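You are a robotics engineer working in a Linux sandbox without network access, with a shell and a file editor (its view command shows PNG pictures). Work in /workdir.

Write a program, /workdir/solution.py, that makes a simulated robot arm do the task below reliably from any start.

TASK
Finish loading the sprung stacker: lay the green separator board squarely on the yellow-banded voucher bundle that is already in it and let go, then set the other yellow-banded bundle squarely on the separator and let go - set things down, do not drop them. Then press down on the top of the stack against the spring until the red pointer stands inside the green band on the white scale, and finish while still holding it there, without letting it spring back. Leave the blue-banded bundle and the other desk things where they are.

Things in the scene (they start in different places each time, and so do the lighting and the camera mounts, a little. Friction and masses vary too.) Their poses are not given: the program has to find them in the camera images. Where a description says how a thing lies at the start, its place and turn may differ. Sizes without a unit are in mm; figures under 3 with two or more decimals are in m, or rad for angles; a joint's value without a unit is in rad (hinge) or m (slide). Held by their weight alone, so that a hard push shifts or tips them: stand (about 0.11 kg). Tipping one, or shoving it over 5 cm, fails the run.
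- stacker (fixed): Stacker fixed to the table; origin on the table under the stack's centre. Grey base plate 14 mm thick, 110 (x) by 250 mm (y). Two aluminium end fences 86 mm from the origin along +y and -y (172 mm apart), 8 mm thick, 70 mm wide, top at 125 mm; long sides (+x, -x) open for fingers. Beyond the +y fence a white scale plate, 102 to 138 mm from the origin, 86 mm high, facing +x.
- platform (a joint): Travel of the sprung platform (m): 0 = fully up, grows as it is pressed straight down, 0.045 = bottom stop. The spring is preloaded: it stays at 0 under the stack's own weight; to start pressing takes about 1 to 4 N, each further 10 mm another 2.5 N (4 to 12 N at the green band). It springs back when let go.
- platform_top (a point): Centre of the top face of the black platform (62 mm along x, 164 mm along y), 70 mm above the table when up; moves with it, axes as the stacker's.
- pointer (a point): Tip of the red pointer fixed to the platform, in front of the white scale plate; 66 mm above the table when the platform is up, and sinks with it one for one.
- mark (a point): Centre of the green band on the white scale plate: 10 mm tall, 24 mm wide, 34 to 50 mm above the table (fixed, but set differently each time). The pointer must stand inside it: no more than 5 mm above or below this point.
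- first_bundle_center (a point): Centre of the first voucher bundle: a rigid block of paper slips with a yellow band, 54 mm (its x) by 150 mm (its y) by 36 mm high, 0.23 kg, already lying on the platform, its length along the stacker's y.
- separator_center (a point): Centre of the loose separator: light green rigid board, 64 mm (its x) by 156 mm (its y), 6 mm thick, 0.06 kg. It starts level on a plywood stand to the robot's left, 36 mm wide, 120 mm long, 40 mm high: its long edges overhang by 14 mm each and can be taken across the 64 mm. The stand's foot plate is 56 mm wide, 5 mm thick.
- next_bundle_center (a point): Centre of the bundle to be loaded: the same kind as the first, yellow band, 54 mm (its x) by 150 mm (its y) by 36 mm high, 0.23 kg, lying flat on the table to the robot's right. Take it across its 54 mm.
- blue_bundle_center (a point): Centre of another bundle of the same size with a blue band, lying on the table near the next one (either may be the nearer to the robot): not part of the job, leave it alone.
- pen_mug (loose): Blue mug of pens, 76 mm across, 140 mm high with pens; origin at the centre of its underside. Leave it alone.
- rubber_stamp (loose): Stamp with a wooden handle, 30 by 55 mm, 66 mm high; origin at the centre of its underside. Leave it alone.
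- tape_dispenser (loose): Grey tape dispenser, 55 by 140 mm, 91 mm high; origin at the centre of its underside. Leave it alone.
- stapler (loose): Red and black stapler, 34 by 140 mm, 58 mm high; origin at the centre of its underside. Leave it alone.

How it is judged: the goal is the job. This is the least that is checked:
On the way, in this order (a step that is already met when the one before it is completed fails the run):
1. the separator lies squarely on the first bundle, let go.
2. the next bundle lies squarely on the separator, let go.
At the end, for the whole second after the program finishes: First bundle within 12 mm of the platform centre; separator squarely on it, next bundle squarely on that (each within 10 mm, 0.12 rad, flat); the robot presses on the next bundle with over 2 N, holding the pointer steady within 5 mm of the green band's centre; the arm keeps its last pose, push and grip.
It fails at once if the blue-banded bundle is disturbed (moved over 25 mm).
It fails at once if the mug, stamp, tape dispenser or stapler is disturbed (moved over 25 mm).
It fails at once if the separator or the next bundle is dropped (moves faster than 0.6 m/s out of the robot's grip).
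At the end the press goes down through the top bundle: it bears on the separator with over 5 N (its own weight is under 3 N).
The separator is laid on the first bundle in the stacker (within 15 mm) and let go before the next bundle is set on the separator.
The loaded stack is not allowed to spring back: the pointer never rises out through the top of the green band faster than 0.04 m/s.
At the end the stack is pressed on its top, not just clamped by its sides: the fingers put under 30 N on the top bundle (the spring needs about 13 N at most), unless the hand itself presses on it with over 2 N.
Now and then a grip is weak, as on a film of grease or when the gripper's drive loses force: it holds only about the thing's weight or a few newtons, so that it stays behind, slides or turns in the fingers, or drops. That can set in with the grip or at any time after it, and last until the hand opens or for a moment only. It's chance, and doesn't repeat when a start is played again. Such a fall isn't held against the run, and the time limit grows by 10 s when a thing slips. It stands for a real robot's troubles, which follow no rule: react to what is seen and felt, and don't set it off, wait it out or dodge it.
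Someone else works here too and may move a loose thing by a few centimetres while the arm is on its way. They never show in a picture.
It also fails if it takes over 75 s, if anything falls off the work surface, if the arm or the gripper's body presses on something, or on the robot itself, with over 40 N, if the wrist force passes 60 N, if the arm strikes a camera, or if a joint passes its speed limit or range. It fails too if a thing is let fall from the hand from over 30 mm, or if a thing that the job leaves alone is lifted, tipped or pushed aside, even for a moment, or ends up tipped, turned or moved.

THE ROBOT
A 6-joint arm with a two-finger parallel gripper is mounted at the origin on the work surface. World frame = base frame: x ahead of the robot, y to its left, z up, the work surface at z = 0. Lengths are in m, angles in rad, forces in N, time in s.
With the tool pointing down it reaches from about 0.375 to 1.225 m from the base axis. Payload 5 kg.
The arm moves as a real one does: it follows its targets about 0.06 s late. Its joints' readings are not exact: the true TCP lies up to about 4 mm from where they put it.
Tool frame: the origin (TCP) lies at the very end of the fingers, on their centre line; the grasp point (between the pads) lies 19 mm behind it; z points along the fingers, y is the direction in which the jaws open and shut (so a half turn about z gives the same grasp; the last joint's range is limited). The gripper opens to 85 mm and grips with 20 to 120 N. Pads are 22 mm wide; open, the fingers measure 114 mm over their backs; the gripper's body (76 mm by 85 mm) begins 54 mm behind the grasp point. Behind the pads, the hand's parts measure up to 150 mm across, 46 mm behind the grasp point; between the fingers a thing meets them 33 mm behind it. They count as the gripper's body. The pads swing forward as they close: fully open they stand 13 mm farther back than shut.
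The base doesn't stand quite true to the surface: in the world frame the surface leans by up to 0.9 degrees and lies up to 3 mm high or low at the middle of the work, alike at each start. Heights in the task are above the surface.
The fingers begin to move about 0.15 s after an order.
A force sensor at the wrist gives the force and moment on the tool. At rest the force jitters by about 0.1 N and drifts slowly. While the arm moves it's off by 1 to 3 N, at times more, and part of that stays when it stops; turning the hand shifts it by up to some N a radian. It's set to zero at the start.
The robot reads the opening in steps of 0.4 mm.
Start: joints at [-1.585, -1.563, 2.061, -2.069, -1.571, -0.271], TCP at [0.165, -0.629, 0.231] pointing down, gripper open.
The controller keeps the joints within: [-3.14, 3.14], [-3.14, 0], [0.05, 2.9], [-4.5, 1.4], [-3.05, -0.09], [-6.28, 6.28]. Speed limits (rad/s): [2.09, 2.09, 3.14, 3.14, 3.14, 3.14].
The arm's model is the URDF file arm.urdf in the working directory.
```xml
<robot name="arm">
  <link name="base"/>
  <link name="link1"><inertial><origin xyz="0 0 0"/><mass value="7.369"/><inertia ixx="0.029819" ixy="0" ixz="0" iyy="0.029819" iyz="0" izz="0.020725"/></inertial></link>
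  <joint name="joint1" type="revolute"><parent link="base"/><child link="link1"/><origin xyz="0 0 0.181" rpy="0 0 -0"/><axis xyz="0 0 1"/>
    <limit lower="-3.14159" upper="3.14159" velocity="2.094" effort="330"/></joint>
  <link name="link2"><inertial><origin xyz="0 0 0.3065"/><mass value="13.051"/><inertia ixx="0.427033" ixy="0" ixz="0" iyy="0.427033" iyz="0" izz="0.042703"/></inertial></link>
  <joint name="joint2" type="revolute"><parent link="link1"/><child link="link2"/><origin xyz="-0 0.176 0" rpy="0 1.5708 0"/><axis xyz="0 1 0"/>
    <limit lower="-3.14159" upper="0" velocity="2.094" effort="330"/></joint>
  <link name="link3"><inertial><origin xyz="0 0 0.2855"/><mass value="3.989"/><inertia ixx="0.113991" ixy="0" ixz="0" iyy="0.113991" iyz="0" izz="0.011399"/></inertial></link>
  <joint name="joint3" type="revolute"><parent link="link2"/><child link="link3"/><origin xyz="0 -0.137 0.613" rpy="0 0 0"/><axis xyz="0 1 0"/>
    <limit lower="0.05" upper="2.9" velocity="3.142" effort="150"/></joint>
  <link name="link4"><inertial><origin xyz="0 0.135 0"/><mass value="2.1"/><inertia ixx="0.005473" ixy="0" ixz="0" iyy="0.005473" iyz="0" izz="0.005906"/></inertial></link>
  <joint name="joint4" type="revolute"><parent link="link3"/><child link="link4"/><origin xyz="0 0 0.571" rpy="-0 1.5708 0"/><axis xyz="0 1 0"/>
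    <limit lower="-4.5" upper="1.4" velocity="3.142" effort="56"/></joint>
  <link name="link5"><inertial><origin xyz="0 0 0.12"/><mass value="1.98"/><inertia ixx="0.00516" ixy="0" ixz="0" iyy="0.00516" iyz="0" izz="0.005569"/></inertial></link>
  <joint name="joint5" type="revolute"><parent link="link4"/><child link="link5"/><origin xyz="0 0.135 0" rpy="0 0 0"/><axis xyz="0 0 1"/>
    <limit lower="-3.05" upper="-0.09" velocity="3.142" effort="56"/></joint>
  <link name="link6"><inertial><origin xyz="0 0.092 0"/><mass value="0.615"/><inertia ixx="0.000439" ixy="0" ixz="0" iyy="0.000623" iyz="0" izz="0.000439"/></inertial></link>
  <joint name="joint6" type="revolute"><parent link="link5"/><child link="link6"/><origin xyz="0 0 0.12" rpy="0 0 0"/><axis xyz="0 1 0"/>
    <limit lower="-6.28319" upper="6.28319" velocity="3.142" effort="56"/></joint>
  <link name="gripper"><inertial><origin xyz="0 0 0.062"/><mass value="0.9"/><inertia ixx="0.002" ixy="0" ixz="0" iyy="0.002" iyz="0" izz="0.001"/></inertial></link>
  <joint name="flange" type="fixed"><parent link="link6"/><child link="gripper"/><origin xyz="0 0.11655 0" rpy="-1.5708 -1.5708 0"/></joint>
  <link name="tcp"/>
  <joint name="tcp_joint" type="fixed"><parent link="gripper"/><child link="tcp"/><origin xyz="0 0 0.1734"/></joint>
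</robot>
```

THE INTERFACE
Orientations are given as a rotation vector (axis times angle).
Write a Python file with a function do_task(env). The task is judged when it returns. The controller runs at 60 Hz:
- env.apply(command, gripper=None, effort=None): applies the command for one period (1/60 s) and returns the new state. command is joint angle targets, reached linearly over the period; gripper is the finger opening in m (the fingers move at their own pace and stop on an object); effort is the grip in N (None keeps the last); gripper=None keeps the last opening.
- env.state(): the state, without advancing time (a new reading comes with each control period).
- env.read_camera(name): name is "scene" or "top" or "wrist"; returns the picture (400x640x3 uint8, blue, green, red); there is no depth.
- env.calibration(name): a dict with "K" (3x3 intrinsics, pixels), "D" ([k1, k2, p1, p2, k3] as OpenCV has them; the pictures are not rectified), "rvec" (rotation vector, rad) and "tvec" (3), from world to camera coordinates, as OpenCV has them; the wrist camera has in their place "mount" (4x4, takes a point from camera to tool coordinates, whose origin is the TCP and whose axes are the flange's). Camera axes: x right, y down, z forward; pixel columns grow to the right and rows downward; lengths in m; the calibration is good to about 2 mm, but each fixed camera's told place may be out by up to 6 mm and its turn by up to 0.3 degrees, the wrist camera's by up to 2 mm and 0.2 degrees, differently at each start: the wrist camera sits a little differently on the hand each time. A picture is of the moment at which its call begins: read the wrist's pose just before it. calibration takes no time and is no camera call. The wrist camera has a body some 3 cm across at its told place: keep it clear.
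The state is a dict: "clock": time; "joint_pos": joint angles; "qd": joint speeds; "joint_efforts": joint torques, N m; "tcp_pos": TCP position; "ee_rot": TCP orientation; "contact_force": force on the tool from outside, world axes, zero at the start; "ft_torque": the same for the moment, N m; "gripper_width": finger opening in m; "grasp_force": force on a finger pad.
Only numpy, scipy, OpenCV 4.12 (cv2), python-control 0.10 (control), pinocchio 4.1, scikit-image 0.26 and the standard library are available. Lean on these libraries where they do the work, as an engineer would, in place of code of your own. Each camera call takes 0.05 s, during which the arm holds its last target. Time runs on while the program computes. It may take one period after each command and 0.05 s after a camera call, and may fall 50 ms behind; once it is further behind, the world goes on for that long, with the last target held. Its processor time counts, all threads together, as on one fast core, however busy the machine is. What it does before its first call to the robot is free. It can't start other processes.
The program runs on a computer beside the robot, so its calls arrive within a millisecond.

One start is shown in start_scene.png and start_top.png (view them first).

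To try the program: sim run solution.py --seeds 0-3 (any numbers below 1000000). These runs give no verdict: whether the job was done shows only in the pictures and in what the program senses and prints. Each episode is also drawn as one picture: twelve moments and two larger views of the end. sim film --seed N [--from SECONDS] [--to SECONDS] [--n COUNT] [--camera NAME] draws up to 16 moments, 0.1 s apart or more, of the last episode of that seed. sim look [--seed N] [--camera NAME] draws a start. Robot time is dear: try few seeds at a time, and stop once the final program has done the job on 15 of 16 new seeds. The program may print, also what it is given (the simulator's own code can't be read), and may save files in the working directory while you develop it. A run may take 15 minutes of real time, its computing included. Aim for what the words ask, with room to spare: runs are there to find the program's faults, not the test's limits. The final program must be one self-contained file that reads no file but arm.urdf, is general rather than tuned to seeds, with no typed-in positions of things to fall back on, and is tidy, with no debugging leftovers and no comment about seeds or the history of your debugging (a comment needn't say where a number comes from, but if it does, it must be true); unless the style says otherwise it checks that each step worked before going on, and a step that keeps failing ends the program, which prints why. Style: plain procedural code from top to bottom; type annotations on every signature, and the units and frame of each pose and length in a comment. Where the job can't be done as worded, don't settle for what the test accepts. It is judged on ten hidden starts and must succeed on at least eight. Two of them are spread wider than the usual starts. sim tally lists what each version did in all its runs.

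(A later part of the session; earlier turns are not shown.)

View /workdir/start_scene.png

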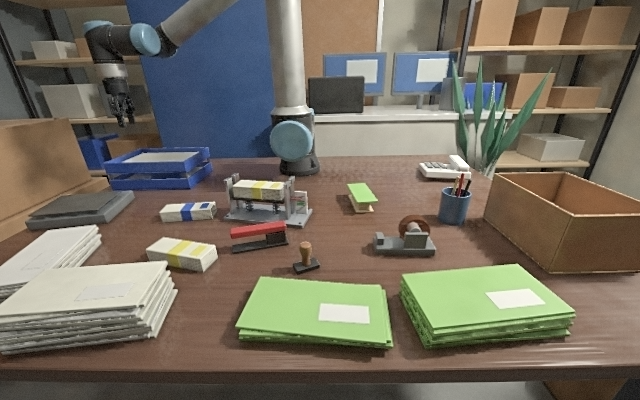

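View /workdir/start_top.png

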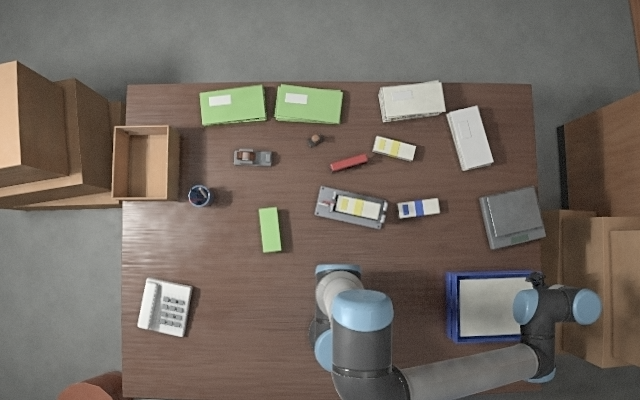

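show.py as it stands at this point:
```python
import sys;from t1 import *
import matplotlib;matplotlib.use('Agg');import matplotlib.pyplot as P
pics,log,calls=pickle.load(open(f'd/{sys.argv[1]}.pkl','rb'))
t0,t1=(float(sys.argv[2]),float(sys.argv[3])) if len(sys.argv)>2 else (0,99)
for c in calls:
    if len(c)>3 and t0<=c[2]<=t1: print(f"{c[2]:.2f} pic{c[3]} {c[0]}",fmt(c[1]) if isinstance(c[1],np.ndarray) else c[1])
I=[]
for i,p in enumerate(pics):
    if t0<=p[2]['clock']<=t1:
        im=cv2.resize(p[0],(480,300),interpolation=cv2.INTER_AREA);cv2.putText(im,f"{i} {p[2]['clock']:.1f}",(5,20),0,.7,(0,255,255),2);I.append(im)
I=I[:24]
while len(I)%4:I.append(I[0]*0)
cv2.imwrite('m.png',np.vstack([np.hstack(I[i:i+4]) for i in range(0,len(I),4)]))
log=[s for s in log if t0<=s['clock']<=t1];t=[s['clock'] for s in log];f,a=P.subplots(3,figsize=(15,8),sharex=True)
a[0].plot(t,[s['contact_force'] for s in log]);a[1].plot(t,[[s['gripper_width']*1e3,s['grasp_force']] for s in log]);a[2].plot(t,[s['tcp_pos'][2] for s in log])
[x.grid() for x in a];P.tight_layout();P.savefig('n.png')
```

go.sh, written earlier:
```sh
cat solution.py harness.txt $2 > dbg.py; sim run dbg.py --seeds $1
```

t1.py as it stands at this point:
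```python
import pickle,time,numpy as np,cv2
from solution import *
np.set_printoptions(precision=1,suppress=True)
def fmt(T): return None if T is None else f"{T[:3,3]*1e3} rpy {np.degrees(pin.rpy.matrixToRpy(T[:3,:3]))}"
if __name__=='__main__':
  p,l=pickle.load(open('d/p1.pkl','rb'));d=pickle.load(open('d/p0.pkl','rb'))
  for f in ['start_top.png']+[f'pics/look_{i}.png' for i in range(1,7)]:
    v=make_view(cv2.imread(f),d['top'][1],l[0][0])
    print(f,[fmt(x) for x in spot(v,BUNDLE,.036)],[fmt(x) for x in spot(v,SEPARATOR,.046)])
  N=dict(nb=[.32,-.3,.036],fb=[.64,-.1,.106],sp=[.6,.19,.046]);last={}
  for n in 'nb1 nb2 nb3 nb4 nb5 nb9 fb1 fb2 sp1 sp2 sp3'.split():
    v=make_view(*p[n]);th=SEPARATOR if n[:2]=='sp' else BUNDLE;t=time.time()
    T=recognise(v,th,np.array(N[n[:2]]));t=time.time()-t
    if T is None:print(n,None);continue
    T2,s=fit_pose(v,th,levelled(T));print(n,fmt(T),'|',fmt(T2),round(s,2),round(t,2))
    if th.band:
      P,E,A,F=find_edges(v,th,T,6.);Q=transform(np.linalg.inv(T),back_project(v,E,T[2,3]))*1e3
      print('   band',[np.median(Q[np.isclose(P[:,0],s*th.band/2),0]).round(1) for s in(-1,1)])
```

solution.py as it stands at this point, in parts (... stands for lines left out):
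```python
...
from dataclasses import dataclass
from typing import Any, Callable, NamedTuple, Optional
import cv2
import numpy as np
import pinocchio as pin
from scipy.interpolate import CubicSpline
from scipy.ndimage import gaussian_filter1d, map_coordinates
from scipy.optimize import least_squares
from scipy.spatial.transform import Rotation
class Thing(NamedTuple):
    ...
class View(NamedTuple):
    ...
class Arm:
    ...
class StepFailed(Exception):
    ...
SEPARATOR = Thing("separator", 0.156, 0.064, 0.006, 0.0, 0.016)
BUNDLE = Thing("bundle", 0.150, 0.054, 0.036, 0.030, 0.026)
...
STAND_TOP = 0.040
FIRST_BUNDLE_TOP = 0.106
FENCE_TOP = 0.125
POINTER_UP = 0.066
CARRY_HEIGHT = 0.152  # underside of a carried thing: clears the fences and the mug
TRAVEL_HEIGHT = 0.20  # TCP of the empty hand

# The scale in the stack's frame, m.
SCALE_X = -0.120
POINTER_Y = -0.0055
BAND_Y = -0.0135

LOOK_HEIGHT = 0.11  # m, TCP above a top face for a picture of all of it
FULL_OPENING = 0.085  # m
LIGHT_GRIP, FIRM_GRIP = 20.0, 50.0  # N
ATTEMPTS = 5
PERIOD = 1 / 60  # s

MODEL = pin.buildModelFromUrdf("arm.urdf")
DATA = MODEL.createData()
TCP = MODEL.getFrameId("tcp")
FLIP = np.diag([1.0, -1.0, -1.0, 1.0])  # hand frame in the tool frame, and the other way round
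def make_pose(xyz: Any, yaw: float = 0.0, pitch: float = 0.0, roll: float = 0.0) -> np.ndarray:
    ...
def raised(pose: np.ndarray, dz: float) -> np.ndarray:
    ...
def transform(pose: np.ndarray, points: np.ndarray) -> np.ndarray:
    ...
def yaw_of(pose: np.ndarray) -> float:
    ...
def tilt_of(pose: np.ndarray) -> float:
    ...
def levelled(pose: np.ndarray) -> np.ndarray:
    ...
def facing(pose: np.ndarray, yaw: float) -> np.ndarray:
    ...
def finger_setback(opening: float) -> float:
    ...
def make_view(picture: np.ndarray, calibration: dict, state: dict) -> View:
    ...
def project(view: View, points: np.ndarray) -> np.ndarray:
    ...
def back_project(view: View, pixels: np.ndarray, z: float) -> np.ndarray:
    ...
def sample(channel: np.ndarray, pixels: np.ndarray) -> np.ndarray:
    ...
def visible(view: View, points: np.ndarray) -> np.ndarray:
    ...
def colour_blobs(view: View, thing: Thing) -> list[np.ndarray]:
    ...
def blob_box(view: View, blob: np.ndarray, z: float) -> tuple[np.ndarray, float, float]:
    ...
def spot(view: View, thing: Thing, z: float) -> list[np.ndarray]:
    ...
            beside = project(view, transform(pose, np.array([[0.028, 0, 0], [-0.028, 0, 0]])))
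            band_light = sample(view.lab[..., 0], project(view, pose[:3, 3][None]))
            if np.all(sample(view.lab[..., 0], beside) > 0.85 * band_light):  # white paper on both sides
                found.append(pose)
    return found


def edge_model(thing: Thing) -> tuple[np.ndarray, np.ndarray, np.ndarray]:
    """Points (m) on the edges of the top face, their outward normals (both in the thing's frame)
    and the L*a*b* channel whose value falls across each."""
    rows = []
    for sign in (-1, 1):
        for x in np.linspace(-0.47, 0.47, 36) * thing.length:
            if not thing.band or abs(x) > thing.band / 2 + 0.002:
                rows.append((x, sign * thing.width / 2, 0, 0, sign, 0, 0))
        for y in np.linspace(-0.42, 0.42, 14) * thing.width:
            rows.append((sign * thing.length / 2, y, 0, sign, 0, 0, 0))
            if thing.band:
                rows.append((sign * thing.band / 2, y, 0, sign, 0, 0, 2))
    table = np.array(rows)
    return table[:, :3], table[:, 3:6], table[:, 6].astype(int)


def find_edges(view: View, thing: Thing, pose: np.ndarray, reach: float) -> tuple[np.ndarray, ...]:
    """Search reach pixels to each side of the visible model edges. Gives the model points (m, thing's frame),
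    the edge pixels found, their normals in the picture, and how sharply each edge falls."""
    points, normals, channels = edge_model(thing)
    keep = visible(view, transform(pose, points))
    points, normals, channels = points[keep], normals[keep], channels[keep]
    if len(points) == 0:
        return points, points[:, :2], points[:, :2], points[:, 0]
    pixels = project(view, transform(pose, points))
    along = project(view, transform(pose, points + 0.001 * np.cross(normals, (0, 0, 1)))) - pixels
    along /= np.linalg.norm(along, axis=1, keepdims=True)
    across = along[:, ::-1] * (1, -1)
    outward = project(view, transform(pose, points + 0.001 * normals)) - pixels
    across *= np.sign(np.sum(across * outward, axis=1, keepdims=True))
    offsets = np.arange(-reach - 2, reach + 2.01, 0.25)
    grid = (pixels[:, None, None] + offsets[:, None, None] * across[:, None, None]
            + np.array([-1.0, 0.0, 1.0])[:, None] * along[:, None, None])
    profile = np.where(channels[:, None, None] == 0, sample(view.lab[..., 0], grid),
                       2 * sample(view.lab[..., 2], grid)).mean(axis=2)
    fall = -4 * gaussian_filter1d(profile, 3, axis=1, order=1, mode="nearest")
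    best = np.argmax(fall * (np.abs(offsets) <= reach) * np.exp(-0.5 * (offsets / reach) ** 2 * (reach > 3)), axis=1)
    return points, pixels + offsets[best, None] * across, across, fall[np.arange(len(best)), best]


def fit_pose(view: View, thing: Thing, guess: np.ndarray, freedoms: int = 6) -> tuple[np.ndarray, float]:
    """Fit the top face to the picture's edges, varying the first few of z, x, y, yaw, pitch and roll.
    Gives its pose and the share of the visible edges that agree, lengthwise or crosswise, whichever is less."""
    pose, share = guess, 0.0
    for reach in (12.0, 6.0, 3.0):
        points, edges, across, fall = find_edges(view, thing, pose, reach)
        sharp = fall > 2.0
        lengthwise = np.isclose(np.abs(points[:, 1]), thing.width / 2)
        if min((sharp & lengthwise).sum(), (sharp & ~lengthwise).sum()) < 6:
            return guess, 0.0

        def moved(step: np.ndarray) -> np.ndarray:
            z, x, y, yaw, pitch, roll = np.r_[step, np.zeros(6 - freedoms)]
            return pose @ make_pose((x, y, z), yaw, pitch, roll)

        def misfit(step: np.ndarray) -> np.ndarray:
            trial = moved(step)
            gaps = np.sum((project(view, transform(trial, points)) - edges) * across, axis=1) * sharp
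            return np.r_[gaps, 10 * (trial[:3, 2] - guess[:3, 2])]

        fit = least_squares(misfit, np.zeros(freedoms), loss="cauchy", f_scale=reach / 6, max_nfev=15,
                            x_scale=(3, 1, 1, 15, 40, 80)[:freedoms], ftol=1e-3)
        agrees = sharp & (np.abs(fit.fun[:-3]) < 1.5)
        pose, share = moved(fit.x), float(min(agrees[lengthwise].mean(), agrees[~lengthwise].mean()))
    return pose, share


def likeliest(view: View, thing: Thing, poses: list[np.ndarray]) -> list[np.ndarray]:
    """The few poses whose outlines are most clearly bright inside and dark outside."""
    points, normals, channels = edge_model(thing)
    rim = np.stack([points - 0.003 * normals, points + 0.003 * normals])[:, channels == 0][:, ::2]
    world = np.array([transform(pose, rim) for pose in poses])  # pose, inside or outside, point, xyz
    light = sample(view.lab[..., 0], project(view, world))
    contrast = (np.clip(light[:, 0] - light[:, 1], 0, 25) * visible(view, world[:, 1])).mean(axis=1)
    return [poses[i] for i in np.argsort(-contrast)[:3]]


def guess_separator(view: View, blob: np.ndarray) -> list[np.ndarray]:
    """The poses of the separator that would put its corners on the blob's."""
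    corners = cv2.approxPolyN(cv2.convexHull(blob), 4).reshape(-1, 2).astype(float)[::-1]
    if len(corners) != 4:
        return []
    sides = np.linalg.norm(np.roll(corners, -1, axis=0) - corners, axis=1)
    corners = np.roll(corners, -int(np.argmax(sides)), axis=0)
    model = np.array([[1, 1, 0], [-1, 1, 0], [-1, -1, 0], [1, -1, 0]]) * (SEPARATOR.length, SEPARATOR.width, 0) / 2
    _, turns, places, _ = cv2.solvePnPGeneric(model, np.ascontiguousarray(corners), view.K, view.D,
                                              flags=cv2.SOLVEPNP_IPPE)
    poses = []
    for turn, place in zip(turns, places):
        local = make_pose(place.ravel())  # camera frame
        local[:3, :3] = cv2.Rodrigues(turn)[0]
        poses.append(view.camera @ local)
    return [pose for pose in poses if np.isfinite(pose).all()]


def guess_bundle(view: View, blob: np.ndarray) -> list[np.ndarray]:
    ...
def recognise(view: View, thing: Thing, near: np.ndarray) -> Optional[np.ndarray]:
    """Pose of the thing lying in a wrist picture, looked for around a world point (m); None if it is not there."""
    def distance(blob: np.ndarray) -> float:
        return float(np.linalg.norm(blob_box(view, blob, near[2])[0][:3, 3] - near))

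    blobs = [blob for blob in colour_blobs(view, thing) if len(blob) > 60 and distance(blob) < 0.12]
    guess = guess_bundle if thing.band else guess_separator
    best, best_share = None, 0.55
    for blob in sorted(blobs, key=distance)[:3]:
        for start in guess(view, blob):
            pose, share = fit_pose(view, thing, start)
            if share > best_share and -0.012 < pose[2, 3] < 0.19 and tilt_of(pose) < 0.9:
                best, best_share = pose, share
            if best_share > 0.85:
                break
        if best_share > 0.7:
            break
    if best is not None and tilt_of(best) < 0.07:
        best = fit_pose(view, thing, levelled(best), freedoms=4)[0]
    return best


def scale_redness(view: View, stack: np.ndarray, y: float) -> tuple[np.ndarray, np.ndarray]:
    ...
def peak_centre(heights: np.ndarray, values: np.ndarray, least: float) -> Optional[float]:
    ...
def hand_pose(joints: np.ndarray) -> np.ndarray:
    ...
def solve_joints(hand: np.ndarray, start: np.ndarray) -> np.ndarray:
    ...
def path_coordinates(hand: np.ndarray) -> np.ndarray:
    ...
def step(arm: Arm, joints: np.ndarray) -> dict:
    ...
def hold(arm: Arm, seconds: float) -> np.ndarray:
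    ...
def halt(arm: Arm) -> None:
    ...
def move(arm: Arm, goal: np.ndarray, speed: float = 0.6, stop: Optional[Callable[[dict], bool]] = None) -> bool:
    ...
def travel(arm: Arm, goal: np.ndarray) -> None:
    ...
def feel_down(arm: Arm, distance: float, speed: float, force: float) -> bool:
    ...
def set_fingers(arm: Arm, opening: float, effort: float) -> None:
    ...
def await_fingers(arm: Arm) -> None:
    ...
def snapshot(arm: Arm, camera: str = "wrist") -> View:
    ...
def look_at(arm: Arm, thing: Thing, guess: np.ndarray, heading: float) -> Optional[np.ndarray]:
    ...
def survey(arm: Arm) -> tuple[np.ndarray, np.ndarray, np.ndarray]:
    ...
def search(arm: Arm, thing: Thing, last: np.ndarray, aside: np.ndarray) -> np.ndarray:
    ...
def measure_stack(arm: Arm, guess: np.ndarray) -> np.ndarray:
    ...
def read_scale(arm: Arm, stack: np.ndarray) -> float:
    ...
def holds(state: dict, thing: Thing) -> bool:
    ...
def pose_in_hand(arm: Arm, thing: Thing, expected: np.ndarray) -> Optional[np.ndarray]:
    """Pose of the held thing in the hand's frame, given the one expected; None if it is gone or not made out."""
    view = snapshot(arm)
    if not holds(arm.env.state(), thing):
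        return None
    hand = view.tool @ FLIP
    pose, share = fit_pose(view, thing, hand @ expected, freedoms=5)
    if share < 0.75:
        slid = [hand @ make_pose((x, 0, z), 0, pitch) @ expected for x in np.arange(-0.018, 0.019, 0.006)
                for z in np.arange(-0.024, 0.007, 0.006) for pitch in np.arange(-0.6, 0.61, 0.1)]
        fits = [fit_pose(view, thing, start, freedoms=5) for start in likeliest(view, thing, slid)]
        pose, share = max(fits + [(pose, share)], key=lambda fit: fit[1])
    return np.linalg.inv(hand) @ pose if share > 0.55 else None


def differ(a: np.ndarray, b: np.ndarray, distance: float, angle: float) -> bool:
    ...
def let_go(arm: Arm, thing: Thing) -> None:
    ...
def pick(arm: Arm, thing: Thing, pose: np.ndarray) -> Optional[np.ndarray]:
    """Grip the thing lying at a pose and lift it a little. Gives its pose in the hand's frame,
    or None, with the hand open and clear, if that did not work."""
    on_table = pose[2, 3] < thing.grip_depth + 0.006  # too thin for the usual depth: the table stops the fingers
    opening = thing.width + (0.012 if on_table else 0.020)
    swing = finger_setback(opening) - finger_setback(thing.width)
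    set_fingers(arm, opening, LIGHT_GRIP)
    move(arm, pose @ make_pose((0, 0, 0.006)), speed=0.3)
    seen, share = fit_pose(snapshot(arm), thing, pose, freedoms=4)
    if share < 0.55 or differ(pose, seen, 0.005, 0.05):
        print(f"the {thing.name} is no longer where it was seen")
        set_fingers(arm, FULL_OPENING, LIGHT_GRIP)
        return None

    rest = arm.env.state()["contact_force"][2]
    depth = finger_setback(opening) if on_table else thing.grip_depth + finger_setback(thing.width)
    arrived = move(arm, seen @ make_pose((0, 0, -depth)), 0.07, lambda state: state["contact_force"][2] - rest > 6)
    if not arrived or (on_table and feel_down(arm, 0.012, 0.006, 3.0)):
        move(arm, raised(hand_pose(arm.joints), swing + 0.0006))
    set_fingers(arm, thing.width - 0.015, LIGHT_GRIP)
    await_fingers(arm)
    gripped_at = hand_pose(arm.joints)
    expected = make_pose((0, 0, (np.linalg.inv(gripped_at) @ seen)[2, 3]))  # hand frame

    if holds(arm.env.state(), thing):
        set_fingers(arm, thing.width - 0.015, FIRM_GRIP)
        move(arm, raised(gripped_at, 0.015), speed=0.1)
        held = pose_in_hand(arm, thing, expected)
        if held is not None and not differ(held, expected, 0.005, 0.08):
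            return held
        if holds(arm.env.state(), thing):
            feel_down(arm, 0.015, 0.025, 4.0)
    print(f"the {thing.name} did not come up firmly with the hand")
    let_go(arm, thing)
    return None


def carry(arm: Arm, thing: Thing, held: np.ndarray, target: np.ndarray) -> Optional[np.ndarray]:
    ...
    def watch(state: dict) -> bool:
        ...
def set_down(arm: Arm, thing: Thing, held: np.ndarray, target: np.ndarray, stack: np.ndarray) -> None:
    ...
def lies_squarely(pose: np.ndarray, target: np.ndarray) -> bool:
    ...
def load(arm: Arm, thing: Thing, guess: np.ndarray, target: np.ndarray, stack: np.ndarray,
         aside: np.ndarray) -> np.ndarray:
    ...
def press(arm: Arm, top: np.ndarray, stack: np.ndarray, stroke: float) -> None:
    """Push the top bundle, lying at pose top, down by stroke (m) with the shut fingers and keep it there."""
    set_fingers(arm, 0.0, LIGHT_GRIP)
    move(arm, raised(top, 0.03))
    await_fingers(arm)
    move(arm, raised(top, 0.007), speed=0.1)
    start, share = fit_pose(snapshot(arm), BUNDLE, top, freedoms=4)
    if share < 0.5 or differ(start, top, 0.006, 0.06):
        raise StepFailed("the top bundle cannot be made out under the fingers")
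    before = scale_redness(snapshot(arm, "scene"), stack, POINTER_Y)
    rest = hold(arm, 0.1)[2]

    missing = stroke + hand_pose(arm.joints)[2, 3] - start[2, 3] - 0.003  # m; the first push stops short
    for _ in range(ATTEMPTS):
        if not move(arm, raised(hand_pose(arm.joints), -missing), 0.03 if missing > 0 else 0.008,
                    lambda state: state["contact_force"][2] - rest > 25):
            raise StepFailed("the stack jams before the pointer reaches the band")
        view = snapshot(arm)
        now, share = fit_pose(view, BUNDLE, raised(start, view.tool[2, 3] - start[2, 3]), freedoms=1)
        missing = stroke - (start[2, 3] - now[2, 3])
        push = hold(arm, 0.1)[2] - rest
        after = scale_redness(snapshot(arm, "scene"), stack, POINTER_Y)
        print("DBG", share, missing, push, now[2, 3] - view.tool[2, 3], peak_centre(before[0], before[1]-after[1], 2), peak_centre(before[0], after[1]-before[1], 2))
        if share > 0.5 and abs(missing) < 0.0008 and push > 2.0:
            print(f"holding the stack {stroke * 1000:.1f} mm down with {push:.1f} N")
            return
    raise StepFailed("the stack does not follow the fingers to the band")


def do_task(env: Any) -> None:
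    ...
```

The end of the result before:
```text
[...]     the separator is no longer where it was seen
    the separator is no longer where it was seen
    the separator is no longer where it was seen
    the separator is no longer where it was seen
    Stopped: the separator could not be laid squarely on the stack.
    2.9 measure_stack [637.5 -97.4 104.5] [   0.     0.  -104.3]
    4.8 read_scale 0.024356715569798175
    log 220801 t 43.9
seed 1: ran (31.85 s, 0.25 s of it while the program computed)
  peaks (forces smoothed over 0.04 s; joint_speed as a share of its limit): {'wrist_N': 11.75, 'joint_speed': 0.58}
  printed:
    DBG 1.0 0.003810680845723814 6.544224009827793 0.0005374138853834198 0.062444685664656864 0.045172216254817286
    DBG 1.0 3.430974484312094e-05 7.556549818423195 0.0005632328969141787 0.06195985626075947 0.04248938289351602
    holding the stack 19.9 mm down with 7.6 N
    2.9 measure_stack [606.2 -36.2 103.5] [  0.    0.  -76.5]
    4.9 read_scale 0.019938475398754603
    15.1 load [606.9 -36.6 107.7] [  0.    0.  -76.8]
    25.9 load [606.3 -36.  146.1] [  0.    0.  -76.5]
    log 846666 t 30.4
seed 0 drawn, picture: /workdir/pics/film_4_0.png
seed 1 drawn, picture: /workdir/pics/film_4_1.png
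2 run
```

```bash
cd /workdir; python3 show.py 220801 5 28
```

View /workdir/m.png

View /workdir/n.png

View /workdir/pics/film_4_1.png

```text
6.62 pic4 look_at [595.5 189.5  43.3] rpy [  0.    0.  -10.8]
9.17 pic6 pose_in_hand [-0.1  0.1 21.6] rpy [ 0.  -0.4  0.1]
9.17 pic6 pick [-0.1  0.1 21.6] rpy [ 0.  -0.4  0.1]
10.90 pic6 carry None
11.22 pic7 pose_in_hand [11.7  1.  23.9] rpy [-0.3 -2.4  0.9]
13.37 pic7 feel_down True
13.67 pic8 pose_in_hand [ 8.4 -0.3 21.6] rpy [-0.6  3.8  0.3]
14.19 pic9 pose_in_hand [ 6.4  1.5 26.4] rpy [-0.3 -1.   2.2]
15.31 pic9 feel_down True
15.63 pic10 pose_in_hand [23.1  3.  28.5] rpy [-0.7 -2.4  3.1]
16.12 pic11 pose_in_hand [20.7  2.  26.9] rpy [-0.1 -2.9  3. ]
17.38 pic11 feel_down True
17.67 pic12 pose_in_hand [14.4  2.2 27.7] rpy [-0.1 -4.9  3.7]
18.68 pic12 set_down None
19.75 pic14 look_at [639.3 -84.7 123.3] rpy [   0.4   22.3 -106.6]
20.63 pic15 pick None
21.38 pic16 look_at [639.1 -85.5 122.9] rpy [   0.7   24.6 -106.5]
22.28 pic17 pick None
23.03 pic18 look_at [639.1 -85.4 122.5] rpy [   0.4   24.3 -106.5]
23.93 pic19 pick None
24.68 pic20 look_at [641.7 -77.9 119.9] rpy [  -0.     6.8 -107.3]
27.27 pic22 pose_in_hand [-0.3 -0.4 21.9] rpy [ 0.   0.4 -0.1]
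27.27 pic22 pick [-0.3 -0.4 21.9] rpy [ 0.   0.4 -0.1]
27.78 pic22 carry None
```

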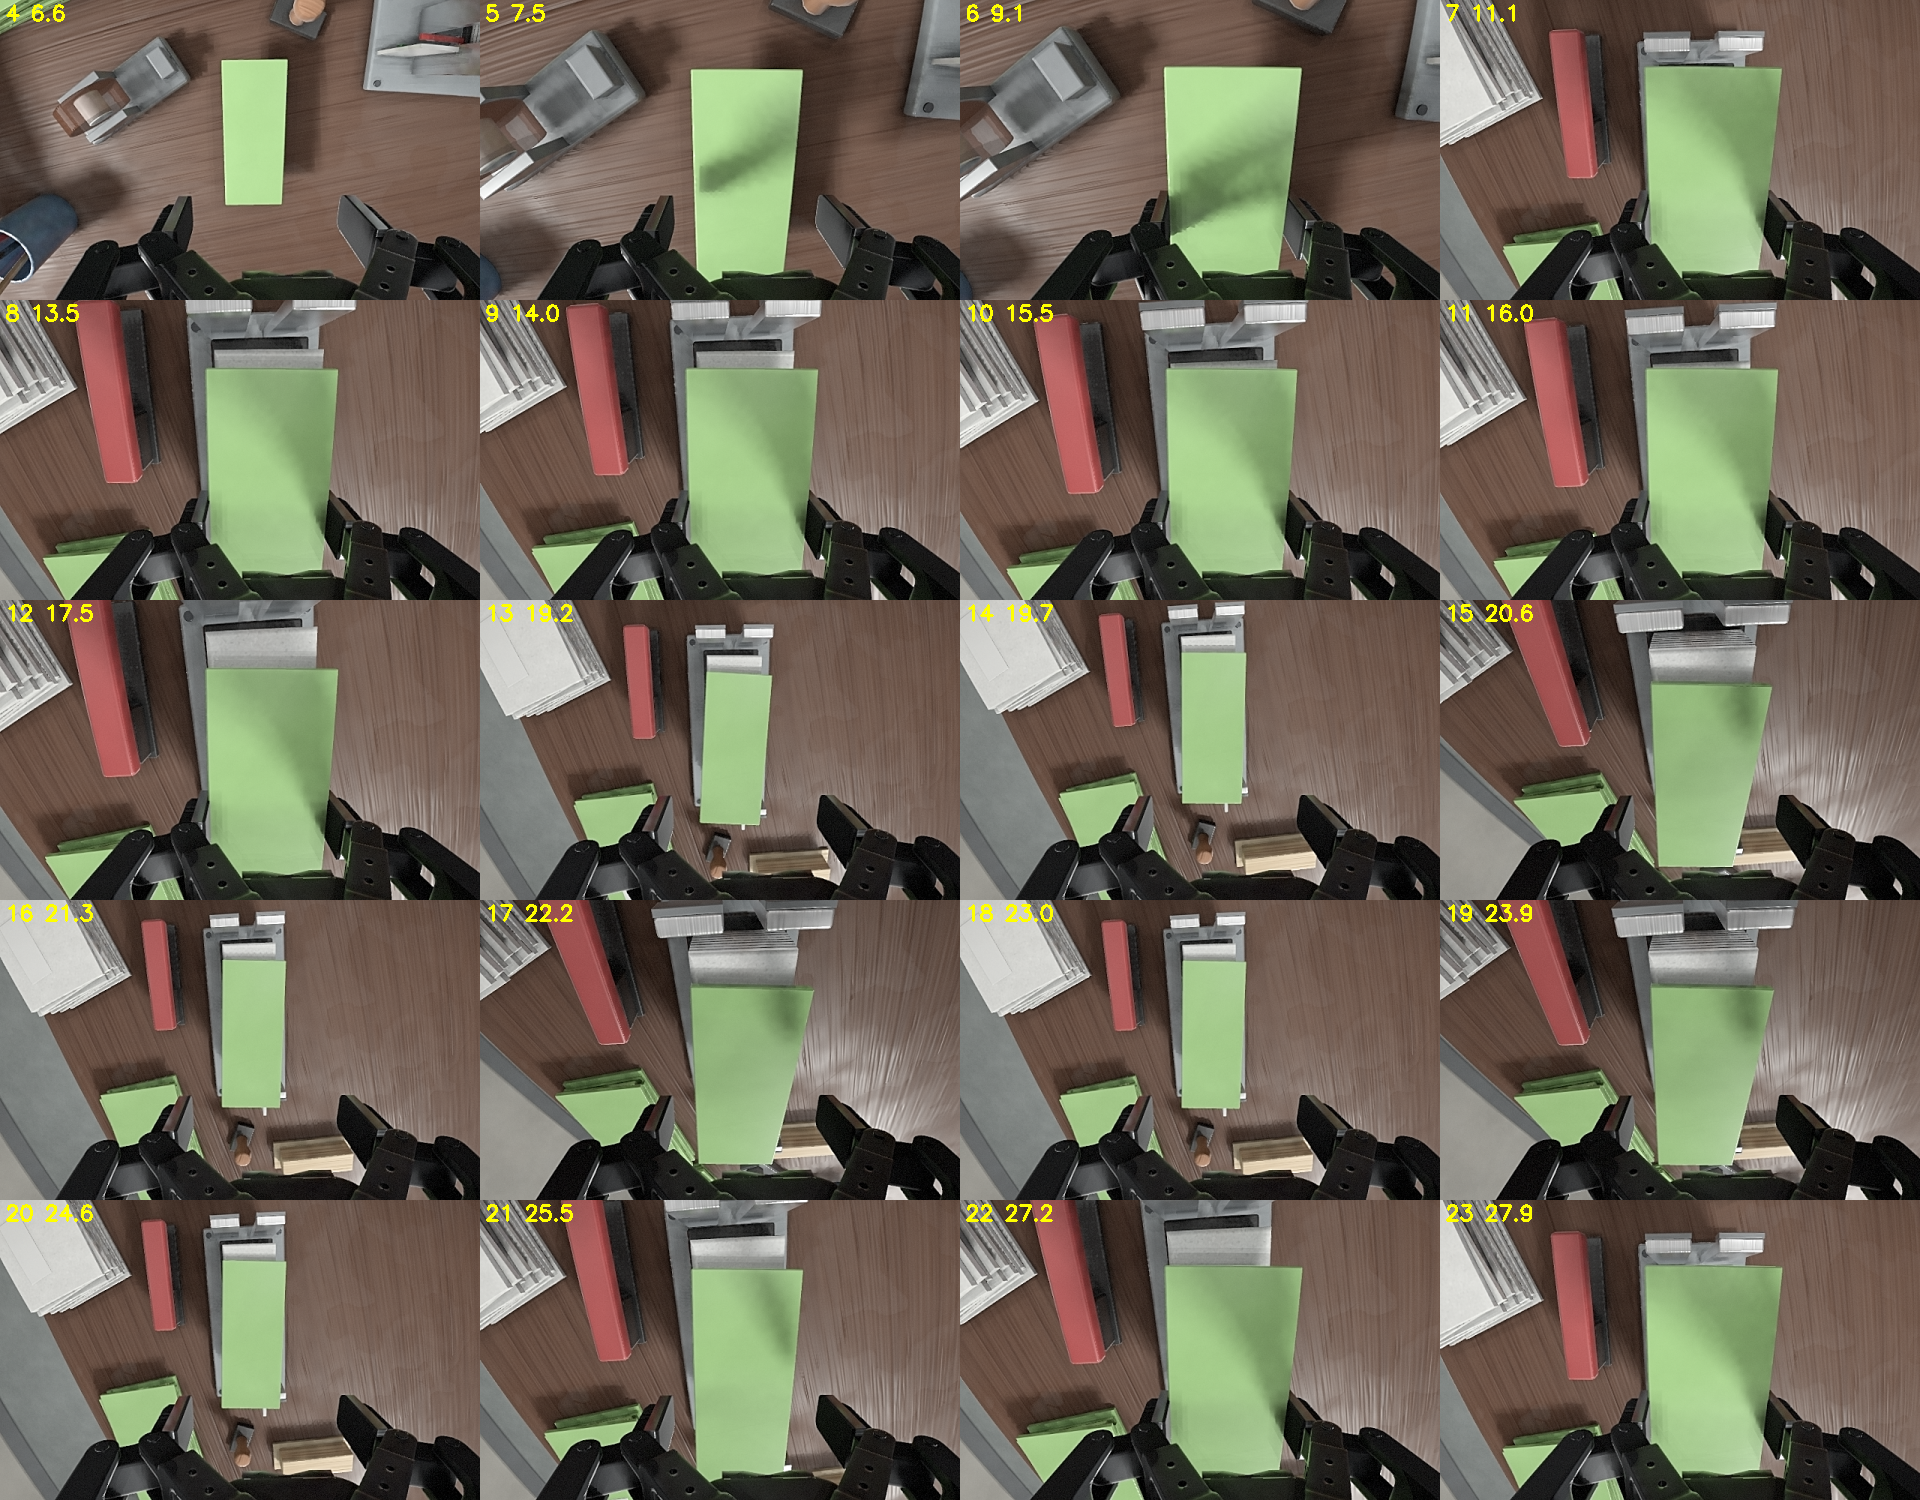

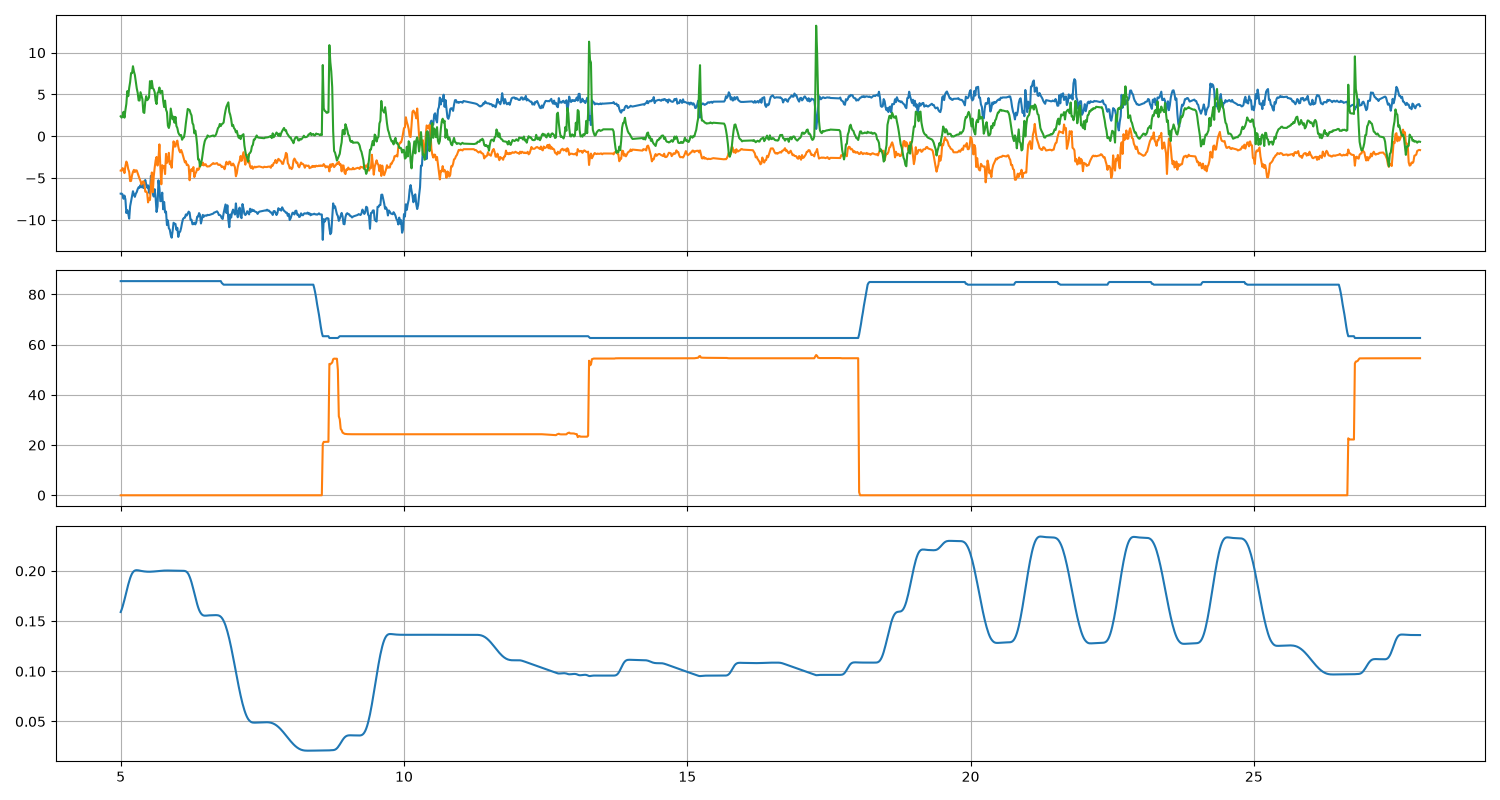

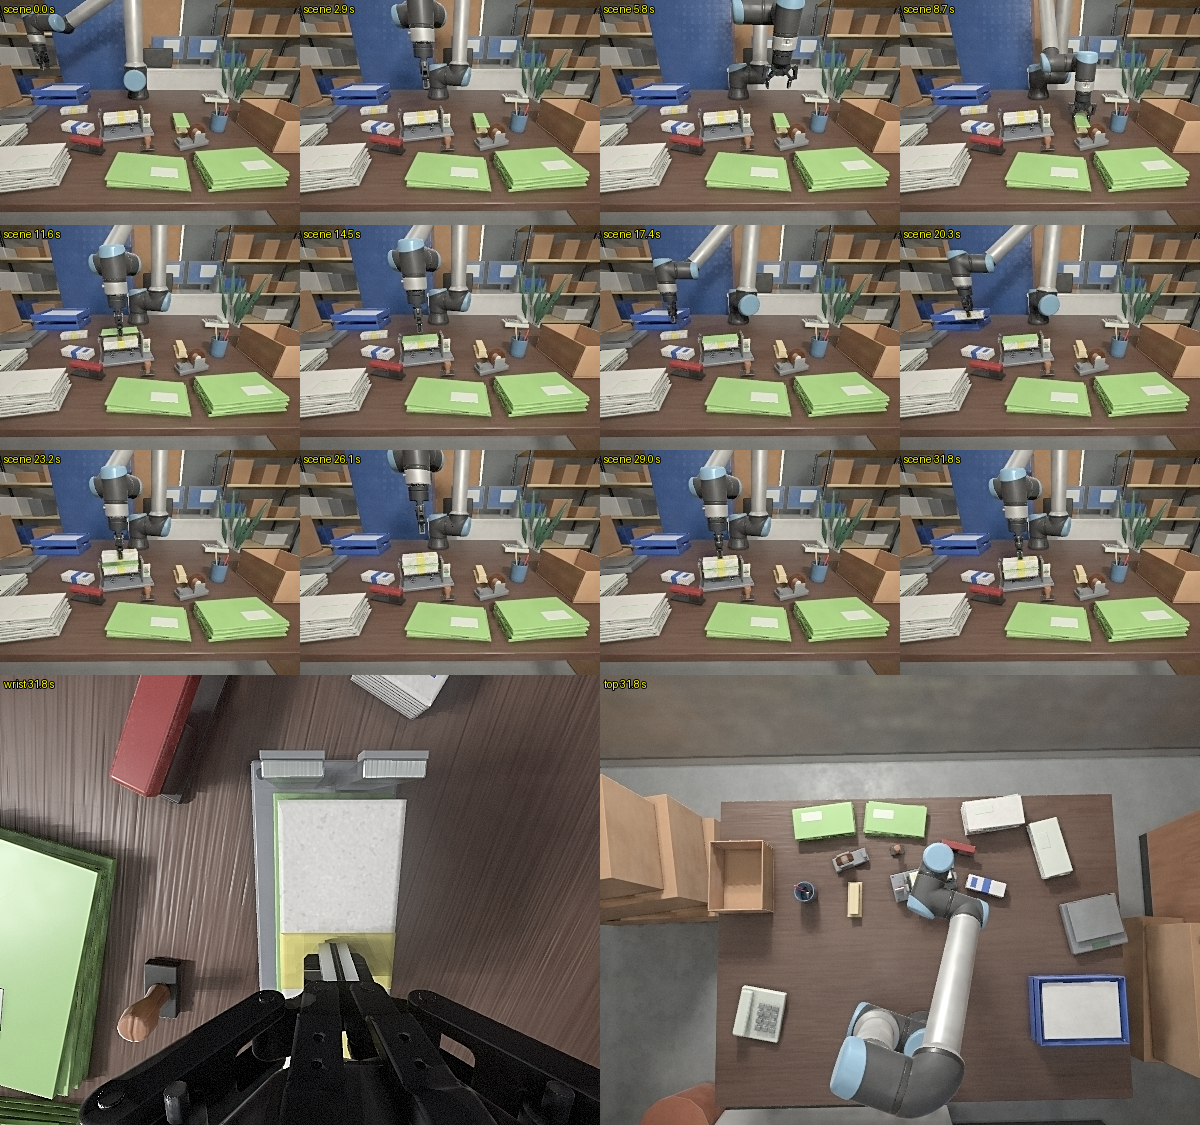

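```bash
cd /workdir; python3 - <<'E'
s=open('solution.py').read()
def rep(a,b):
    global s
    assert a in s,a
    s=s.replace(a,b)
a=s.index('def edge_model');b=s.index('def find_edges')
s=s[:a]+'''def edge_model(thing: Thing) -> tuple[np.ndarray, np.ndarray, np.ndarray]:
    """Points (m) on the edges of the top face and of the band, their outward normals (both in the thing's frame),
    and for each the weights of L*, a* and b* in a signal that falls from inside to outside."""
    face = PAPER_SIGNAL if thing.band else GREEN_SIGNAL
    rows = []
    for sign in (-1, 1):
        for x in np.linspace(-0.47, 0.47, 36) * thing.length:
            if not thing.band or abs(x) > thing.band / 2 + 0.002:
                rows.append((x, sign * thing.width / 2, 0, 0, sign, 0, *face))
        for y in np.linspace(-0.42, 0.42, 14) * thing.width:
            rows.append((sign * thing.length / 2, y, 0, sign, 0, 0, *face))
            if thing.band:
                rows.append((sign * thing.band / 2, y, 0, sign, 0, 0, *YELLOW_SIGNAL))
    return tuple(np.hsplit(np.array(rows), 3))


def signal(view: View, pixels: np.ndarray, weights: np.ndarray) -> np.ndarray:
    """Weighted sum of L*, a* and b* at pixels; the weights belong to the pixels' last axis of points."""
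    return sum(weights[:, i] * sample(view.lab[..., i], pixels) for i in range(3))


'''+s[b:]
rep('''    points, normals, channels = edge_model(thing)
    keep''','''    points, normals, weights = edge_model(thing)
    keep''')
rep("points, normals, channels = points[keep], normals[keep], channels[keep]","points, normals, weights = points[keep], normals[keep], weights[keep]")
a=s.index('    grid = (pixels');b=s.index('def fit_pose')
s=s[:a]+'''    line = pixels + offsets[:, None, None] * across
    profile = signal(view, np.stack([line - along, line, line + along]), weights).mean(axis=0).T
    fall = -4 * gaussian_filter1d(profile, 3, axis=1, order=1, mode="nearest")
    if thing.band and reach <= NEAR[0]:
        fall = np.maximum(fall, -0.5 * fall)  # shaded paper can be darker than what lies behind it
    best = np.argmax(fall * (np.abs(offsets) <= reach) * np.exp(-0.5 * (offsets / max(reach, 6)) ** 2), axis=1)
    return points, pixels + offsets[best, None] * across, across, fall[np.arange(len(best)), best]


'''+s[b:]
rep('''def fit_pose(view: View, thing: Thing, guess: np.ndarray, freedoms: int = 6) -> tuple[np.ndarray, float]:''',
'''def fit_pose(view: View, thing: Thing, guess: np.ndarray, reaches: tuple[float, ...],
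             freedoms: int) -> tuple[np.ndarray, float]:''')
rep("for reach in (12.0, 6.0, 3.0):","for reach in reaches:")
a=s.index('def likeliest');b=s.index('def guess_separator')
s=s[:a]+'''def track(view: View, thing: Thing, expected: np.ndarray, freedoms: int) -> tuple[np.ndarray, float]:
    """As fit_pose, for a thing that is probably just where it is expected: look further only if it is not."""
    fit = fit_pose(view, thing, expected, NEAR, freedoms)
    return fit if fit[1] > 0.8 else max(fit, fit_pose(view, thing, expected, WIDE, freedoms), key=lambda f: f[1])


def likeliest(view: View, thing: Thing, poses: list[np.ndarray]) -> list[np.ndarray]:
    """The few poses whose outlines best part the thing's colour from its surroundings."""
    points, normals, weights = (column[::3] for column in edge_model(thing))
    rim = np.stack([points - 0.003 * normals, points + 0.003 * normals])
    world = np.array([transform(pose, rim) for pose in poses])  # pose, inside or outside, point, xyz
    values = signal(view, project(view, world), weights)
    contrast = (np.clip(values[:, 0] - values[:, 1], 0, 25) * visible(view, world[:, 1])).mean(axis=1)
    return [poses[i] for i in np.argsort(-contrast)[:3]]


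'''+s[b:]
rep("fit_pose(view, thing, start)","fit_pose(view, thing, start, WIDE, freedoms=6)")
rep("fit_pose(view, thing, levelled(best), freedoms=4)","track(view, thing, levelled(best), freedoms=4)")
rep("fit_pose(view, thing, hand @ expected, freedoms=5)","track(view, thing, hand @ expected, freedoms=5)")
rep("fit_pose(view, thing, start, freedoms=5)","fit_pose(view, thing, start, WIDE, freedoms=5)")
rep("fit_pose(snapshot(arm), thing, pose, freedoms=4)","track(snapshot(arm), thing, pose, freedoms=4)")
rep("fit_pose(snapshot(arm), BUNDLE, top, freedoms=4)","track(snapshot(arm), BUNDLE, top, freedoms=4)")
rep("fit_pose(view, BUNDLE, raised(start","track(view, BUNDLE, raised(start")
rep('''LOOK_HEIGHT =''','''# Weights of L*, a* and b* that bring out each surface.
PAPER_SIGNAL = (1.0, 0.0, -0.5)
GREEN_SIGNAL = (0.0, -2.0, 0.0)
YELLOW_SIGNAL = (0.0, 0.0, 2.0)
WIDE, NEAR = (12.0, 6.0, 3.0), (4.0, 3.0)  # pixels searched to each side of an edge, pass by pass

LOOK_HEIGHT =''')
open('solution.py','w').write(s)
E
sed -i 's/fit_pose(v,th,levelled(T))/fit_pose(v,th,levelled(T),WIDE,6)/' t1.py; python3 t1.py | tail -19 | grep -v band
cat > t3.py <<'E'
from t1 import *
pics,log,calls=pickle.load(open('d/220801.pkl','rb'))
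for i in [6,7,8,9,10,11,12,22,23]:
    v=make_view(*pics[i][:3]);h=v.tool@FLIP;T,s=track(v,SEPARATOR,h@make_pose((0,0,.022)),5);print(i,fmt(np.linalg.inv(h)@T),s)
for i in [4,13,14,16,18,20]:
    v=make_view(*pics[i][:3]);T=recognise(v,SEPARATOR,v.tool[:3,3]-[0,0,.11]);print(i,fmt(T))
pics,log,calls=pickle.load(open('d/846666.pkl','rb'))
for c in calls:
  if c[0]=='look_at' and len(c)>3:
    v=make_view(*pics[c[3]][:3]);print(fmt(c[1]),[fmt(recognise(v,th,c[1][:3,3])) for th in (SEPARATOR,BUNDLE)])
E
python3 t3.py
```

```text
nb1 [ 317.  -302.7   34.2] rpy [  0.    0.  -79.7] | [ 317.  -302.6   34.3] rpy [ -0.6  -0.3 -79.7] 1.0 0.04
nb2 [ 317.  -302.4   33.9] rpy [  0.    0.  -79.8] | [ 317.1 -302.4   34.2] rpy [ -0.7  -0.6 -79.7] 1.0 0.04
nb3 [ 316.6 -302.6   34. ] rpy [  0.    0.  -79.8] | [ 316.6 -302.6   34.3] rpy [  0.   -0.4 -79.7] 1.0 0.04
nb4 [ 316.5 -302.3   33.9] rpy [  0.    0.  -79.8] | [ 316.4 -302.3   33.9] rpy [  0.2  -0.4 -79.7] 1.0 0.04
nb5 [ 320.3 -302.1   33.9] rpy [  0.    0.  -80.6] | [ 320.3 -302.1   33.8] rpy [  0.2  -0.5 -80.6] 1.0 0.04
nb9 [ 320.6 -302.5   34.4] rpy [  0.    0.  -80.5] | [ 320.6 -302.5   34.8] rpy [ -0.1  -0.5 -80.5] 0.96 0.04
fb1 [637.6 -97.5 104.4] rpy [   0.     0.  -104.3] | [637.7 -97.4 104.8] rpy [  -0.2   -0.9 -104.2] 0.96 0.04
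fb2 [637.6 -97.1 103.9] rpy [   0.     0.  -104.3] | [637.4 -97.  112. ] rpy [   0.5   -5.8 -104.4] 0.78 0.04
sp1 [596.  189.5  45.9] rpy [  0.   -0.  169.3] | [595.5 189.6  47.5] rpy [  1.    2.5 169.5] 1.0 0.03
sp2 [595.6 189.7  44.5] rpy [  0.   -0.  169.3] | [595.  189.9  45. ] rpy [  1.3   1.5 169.3] 1.0 0.03
sp3 [595.9 189.2  44.4] rpy [  0.   -0.  169.2] | [595.9 189.3  44.8] rpy [  0.5   0.7 169.3] 1.0 0.03
6 [ 0.1  0.2 22.4] rpy [-0.  -0.3  0.1] 1.0
7 [ 0.2  0.2 22.4] rpy [-0.   0.3 -0.1] 1.0
8 [-0.3  0.1 23.6] rpy [-0.   4.2  0. ] 1.0
9 [-0.3  0.1 23.9] rpy [0.  4.4 0. ] 1.0
10 [-0.2  0.1 23.9] rpy [ 0.   5.2 -0. ] 1.0
11 [-0.3  0.1 23.7] rpy [0.  4.2 0.1] 1.0
12 [-0.3  0.1 23.8] rpy [-0.   4.3  0. ] 1.0
22 [ 0.4  0.  22.9] rpy [-0.   0.3 -0.1] 1.0
23 [ 0.5  0.2 23.1] rpy [-0.   0.6 -0.2] 1.0
4 [595.9 189.4  45.1] rpy [  0.   -0.  169.3]
13 [641.8 -78.5 122.7] rpy [  -0.3    5.5 -107.2]
14 [642.2 -78.1 122.5] rpy [ 0.8 -5.  72.8]
16 [642.  -78.4 122.4] rpy [ 0.4 -5.3 72.7]
18 [642.  -78.4 122.5] rpy [ 0.7 -5.4 72.7]
20 [642.  -78.4 122.4] rpy [ 0.6 -5.5 72.7]
[606.2 -36.2 103.5] rpy [  0.    0.  -76.5] [None, '[606.2 -36.2 103.5] rpy [  0.    0.  -76.6]']
[533.9 257.1  41.6] rpy [ 0.   0.  -1.8] ['[534.4 257.3  44.7] rpy [  0.   -0.  178.3]', None]
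[606.9 -36.6 107.7] rpy [  0.    0.  -76.8] ['[606.8 -36.9 110.3] rpy [  0.   -0.  103.2]', None]
[ 350.3 -382.7   33.9] rpy [  0.    0.  -74.8] [None, '[ 350.4 -382.7   33.9] rpy [  0.    0.  -74.8]']
[606.3 -36.  146.1] rpy [  0.    0.  -76.5] [None, '[606.3 -36.  146. ] rpy [  0.    0.  -76.5]']
```

```bash
cd /workdir; sh go.sh 0,2-8 2>&1 | grep -v drawn || true
```

```text
seed 0: stopped at 75.00 s: out of time (75.0 s, 4.25 s of it while the program computed)
  peaks (forces smoothed over 0.04 s; joint_speed as a share of its limit): {'wrist_N': 14.59, 'joint_speed': 0.6}
  printed:
    the bundle is not where it was expected
    the bundle is not where it was expected
    the bundle is not where it was expected
    the bundle is not where it was expected
    the bundle is not where it was expected
    the bundle is not where it was expected
    the bundle is not where it was expected
seed 2: ran (52.78 s, 1.76 s of it while the program computed)
  peaks (forces smoothed over 0.04 s; joint_speed as a share of its limit): {'wrist_N': 11.17, 'joint_speed': 0.57}; upsets: ['next_bundle was moved 19 mm at 17.6 s']
  printed:
    the bundle is no longer where it was seen
    the bundle did not come up firmly with the hand
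    the bundle is no longer where it was seen
    the bundle is not where it was expected
    DBG 0.8214285714285714 0.004128721667325148 9.110056693053256 0.0007757657693149983 0.06425044927314055 0.037007099806856174
    DBG 0.75 2.444717175523886e-05 10.027125539009338 0.000795527798684692 0.06391466611193233 0.03396687840347784
    holding the stack 30.5 mm down with 10.0 N
    3.6 measure_stack [497.3  58.3 102.9] [   0.    0. -102.]
    5.6 read_scale 0.030492261881723125
    16.0 load [497.5  57.1 108.1] [   0.    0. -102.]
    46.1 load [499.4  57.4 144.4] [   0.     0.  -102.3]
    log 249628 t 51.2
seed 3: ran (31.53 s, 0.33 s of it while the program computed)
  peaks (forces smoothed over 0.04 s; joint_speed as a share of its limit): {'wrist_N': 8.77, 'joint_speed': 0.58}; upsets: ['next_bundle was moved 25 mm at 1.3 s']
  printed:
    DBG 0.8214285714285714 0.004166088143869803 7.015262787588536 0.0008588760277393193 0.0645780479117652 0.04175527866750353
    DBG 0.9285714285714286 -9.607176189231625e-05 8.179598883390385 0.0006683752816217803 0.06452223332461052 0.03877880954600028
    holding the stack 25.7 mm down with 8.2 N
    2.8 measure_stack [587.2 -52.8 104. ] [  0.   0. -87.]
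    4.8 read_scale 0.02565014068729264
    14.9 load [587.6 -53.6 110.5] [  0.    0.  -86.9]
    25.2 load [585.6 -49.  146.8] [  0.    0.  -88.2]
    log 775300 t 30.1
seed 4: ran (51.96 s, 1.21 s of it while the program computed)
  peaks (forces smoothed over 0.04 s; joint_speed as a share of its limit): {'wrist_N': 9.16, 'joint_speed': 0.6}
  printed:
    the bundle is no longer where it was seen
    the bundle is no longer where it was seen
    the bundle did not come up firmly with the hand
    the bundle did not come up firmly with the hand
    the bundle did not come up firmly with the hand
    DBG 0.9285714285714286 0.002064450896232514 8.02729074467425 -0.0013930112745485779 0.07399268806962342 0.05502228027436068
    DBG 0.9285714285714286 3.718522948364944e-06 8.471064215175788 -0.0013931591509923624 0.07396230830760049 0.053189407886005104
    holding the stack 21.3 mm down with 8.5 N
    3.2 measure_stack [675.4  25.5 101.6] [   0.     0.  -101.3]
    5.2 read_scale 0.021282098297879096
    15.8 load [675.7  24.7 108.3] [   0.     0.  -101.2]
    46.0 load [680.2  23.9 143.3] [   0.     0.  -102.9]
    log 346129 t 50.5
seed 5: ran (32.48 s, 0.33 s of it while the program computed)
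  peaks (forces smoothed over 0.04 s; joint_speed as a share of its limit): {'wrist_N': 10.1, 'joint_speed': 0.54}
  printed:
    DBG 1.0 0.002629996448745696 8.643615354925895 -0.0006905865415346574 0.06631166831359182 0.041643656900749025
    DBG 1.0 -4.644865368869794e-05 9.28433379259954 -0.0007755523700036238 0.06616141039818448 0.039351392853692116
    holding the stack 26.9 mm down with 9.3 N
    2.9 measure_stack [469.3  36.4 101.9] [  0.    0.  -96.3]
    5.0 read_scale 0.026875896256878633
    15.4 load [469.9  35.3 108.9] [  0.    0.  -96.5]
    26.1 load [469.3  35.9 144.8] [  0.    0.  -96.3]
    log 229457 t 31.0
seed 6: ran (2.51 s, 0.11 s of it while the program computed)
  peaks (forces smoothed over 0.04 s; joint_speed as a share of its limit): {'wrist_N': 0.04, 'joint_speed': 0.0}
  printed:
    Stopped: the top camera does not show a separator and two yellow-banded bundles.
    log 917126 t 1.1
seed 7: stopped at 75.00 s: out of time (75.0 s, 1.68 s of it while the program computed)
  peaks (forces smoothed over 0.04 s; joint_speed as a share of its limit): {'wrist_N': 10.41, 'joint_speed': 0.62}
  printed:
    the bundle did not come up firmly with the hand
    the bundle did not come up firmly with the hand
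    the bundle did not come up firmly with the hand
    the bundle did not come up firmly with the hand
    the bundle did not come up firmly with the hand
    the bundle did not come up firmly with the hand
    the bundle did not come up firmly with the hand
seed 8: ran (66.53 s, 1.24 s of it while the program computed)
  peaks (forces smoothed over 0.04 s; joint_speed as a share of its limit): {'wrist_N': 9.62, 'joint_speed': 0.62}; upsets: ['next_bundle was moved 16 mm at 16.9 s']
  printed:
    the bundle did not come up firmly with the hand
    the bundle is no longer where it was seen
    the bundle did not come up firmly with the hand
    the bundle is no longer where it was seen
    the bundle did not come up firmly with the hand
    the bundle did not come up firmly with the hand
    the bundle did not come up firmly with the hand
    the bundle is no longer where it was seen
    the bundle is no longer where it was seen
    DBG 0.9642857142857143 0.003927209523802114 7.745297815646133 0.0006020314534846416 0.06035810683802153 0.03597730928444308
    DBG 0.9642857142857143 -8.957410061613547e-06 8.704120687215013 0.0005820786599366468 0.0603553328105062 0.032737780139374006
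    holding the stack 26.5 mm down with 8.7 N
    3.1 measure_stack [531.7  89.5 103.6] [  0.    0.  -81.8]
    5.2 read_scale 0.02654827062943453
    15.1 load [532.   88.4 109.9] [  0.    0.  -81.7]
    60.1 load [536.9  90.5 144.6] [  0.    0.  -81.5]
    log 935771 t 65.0
8 run
```

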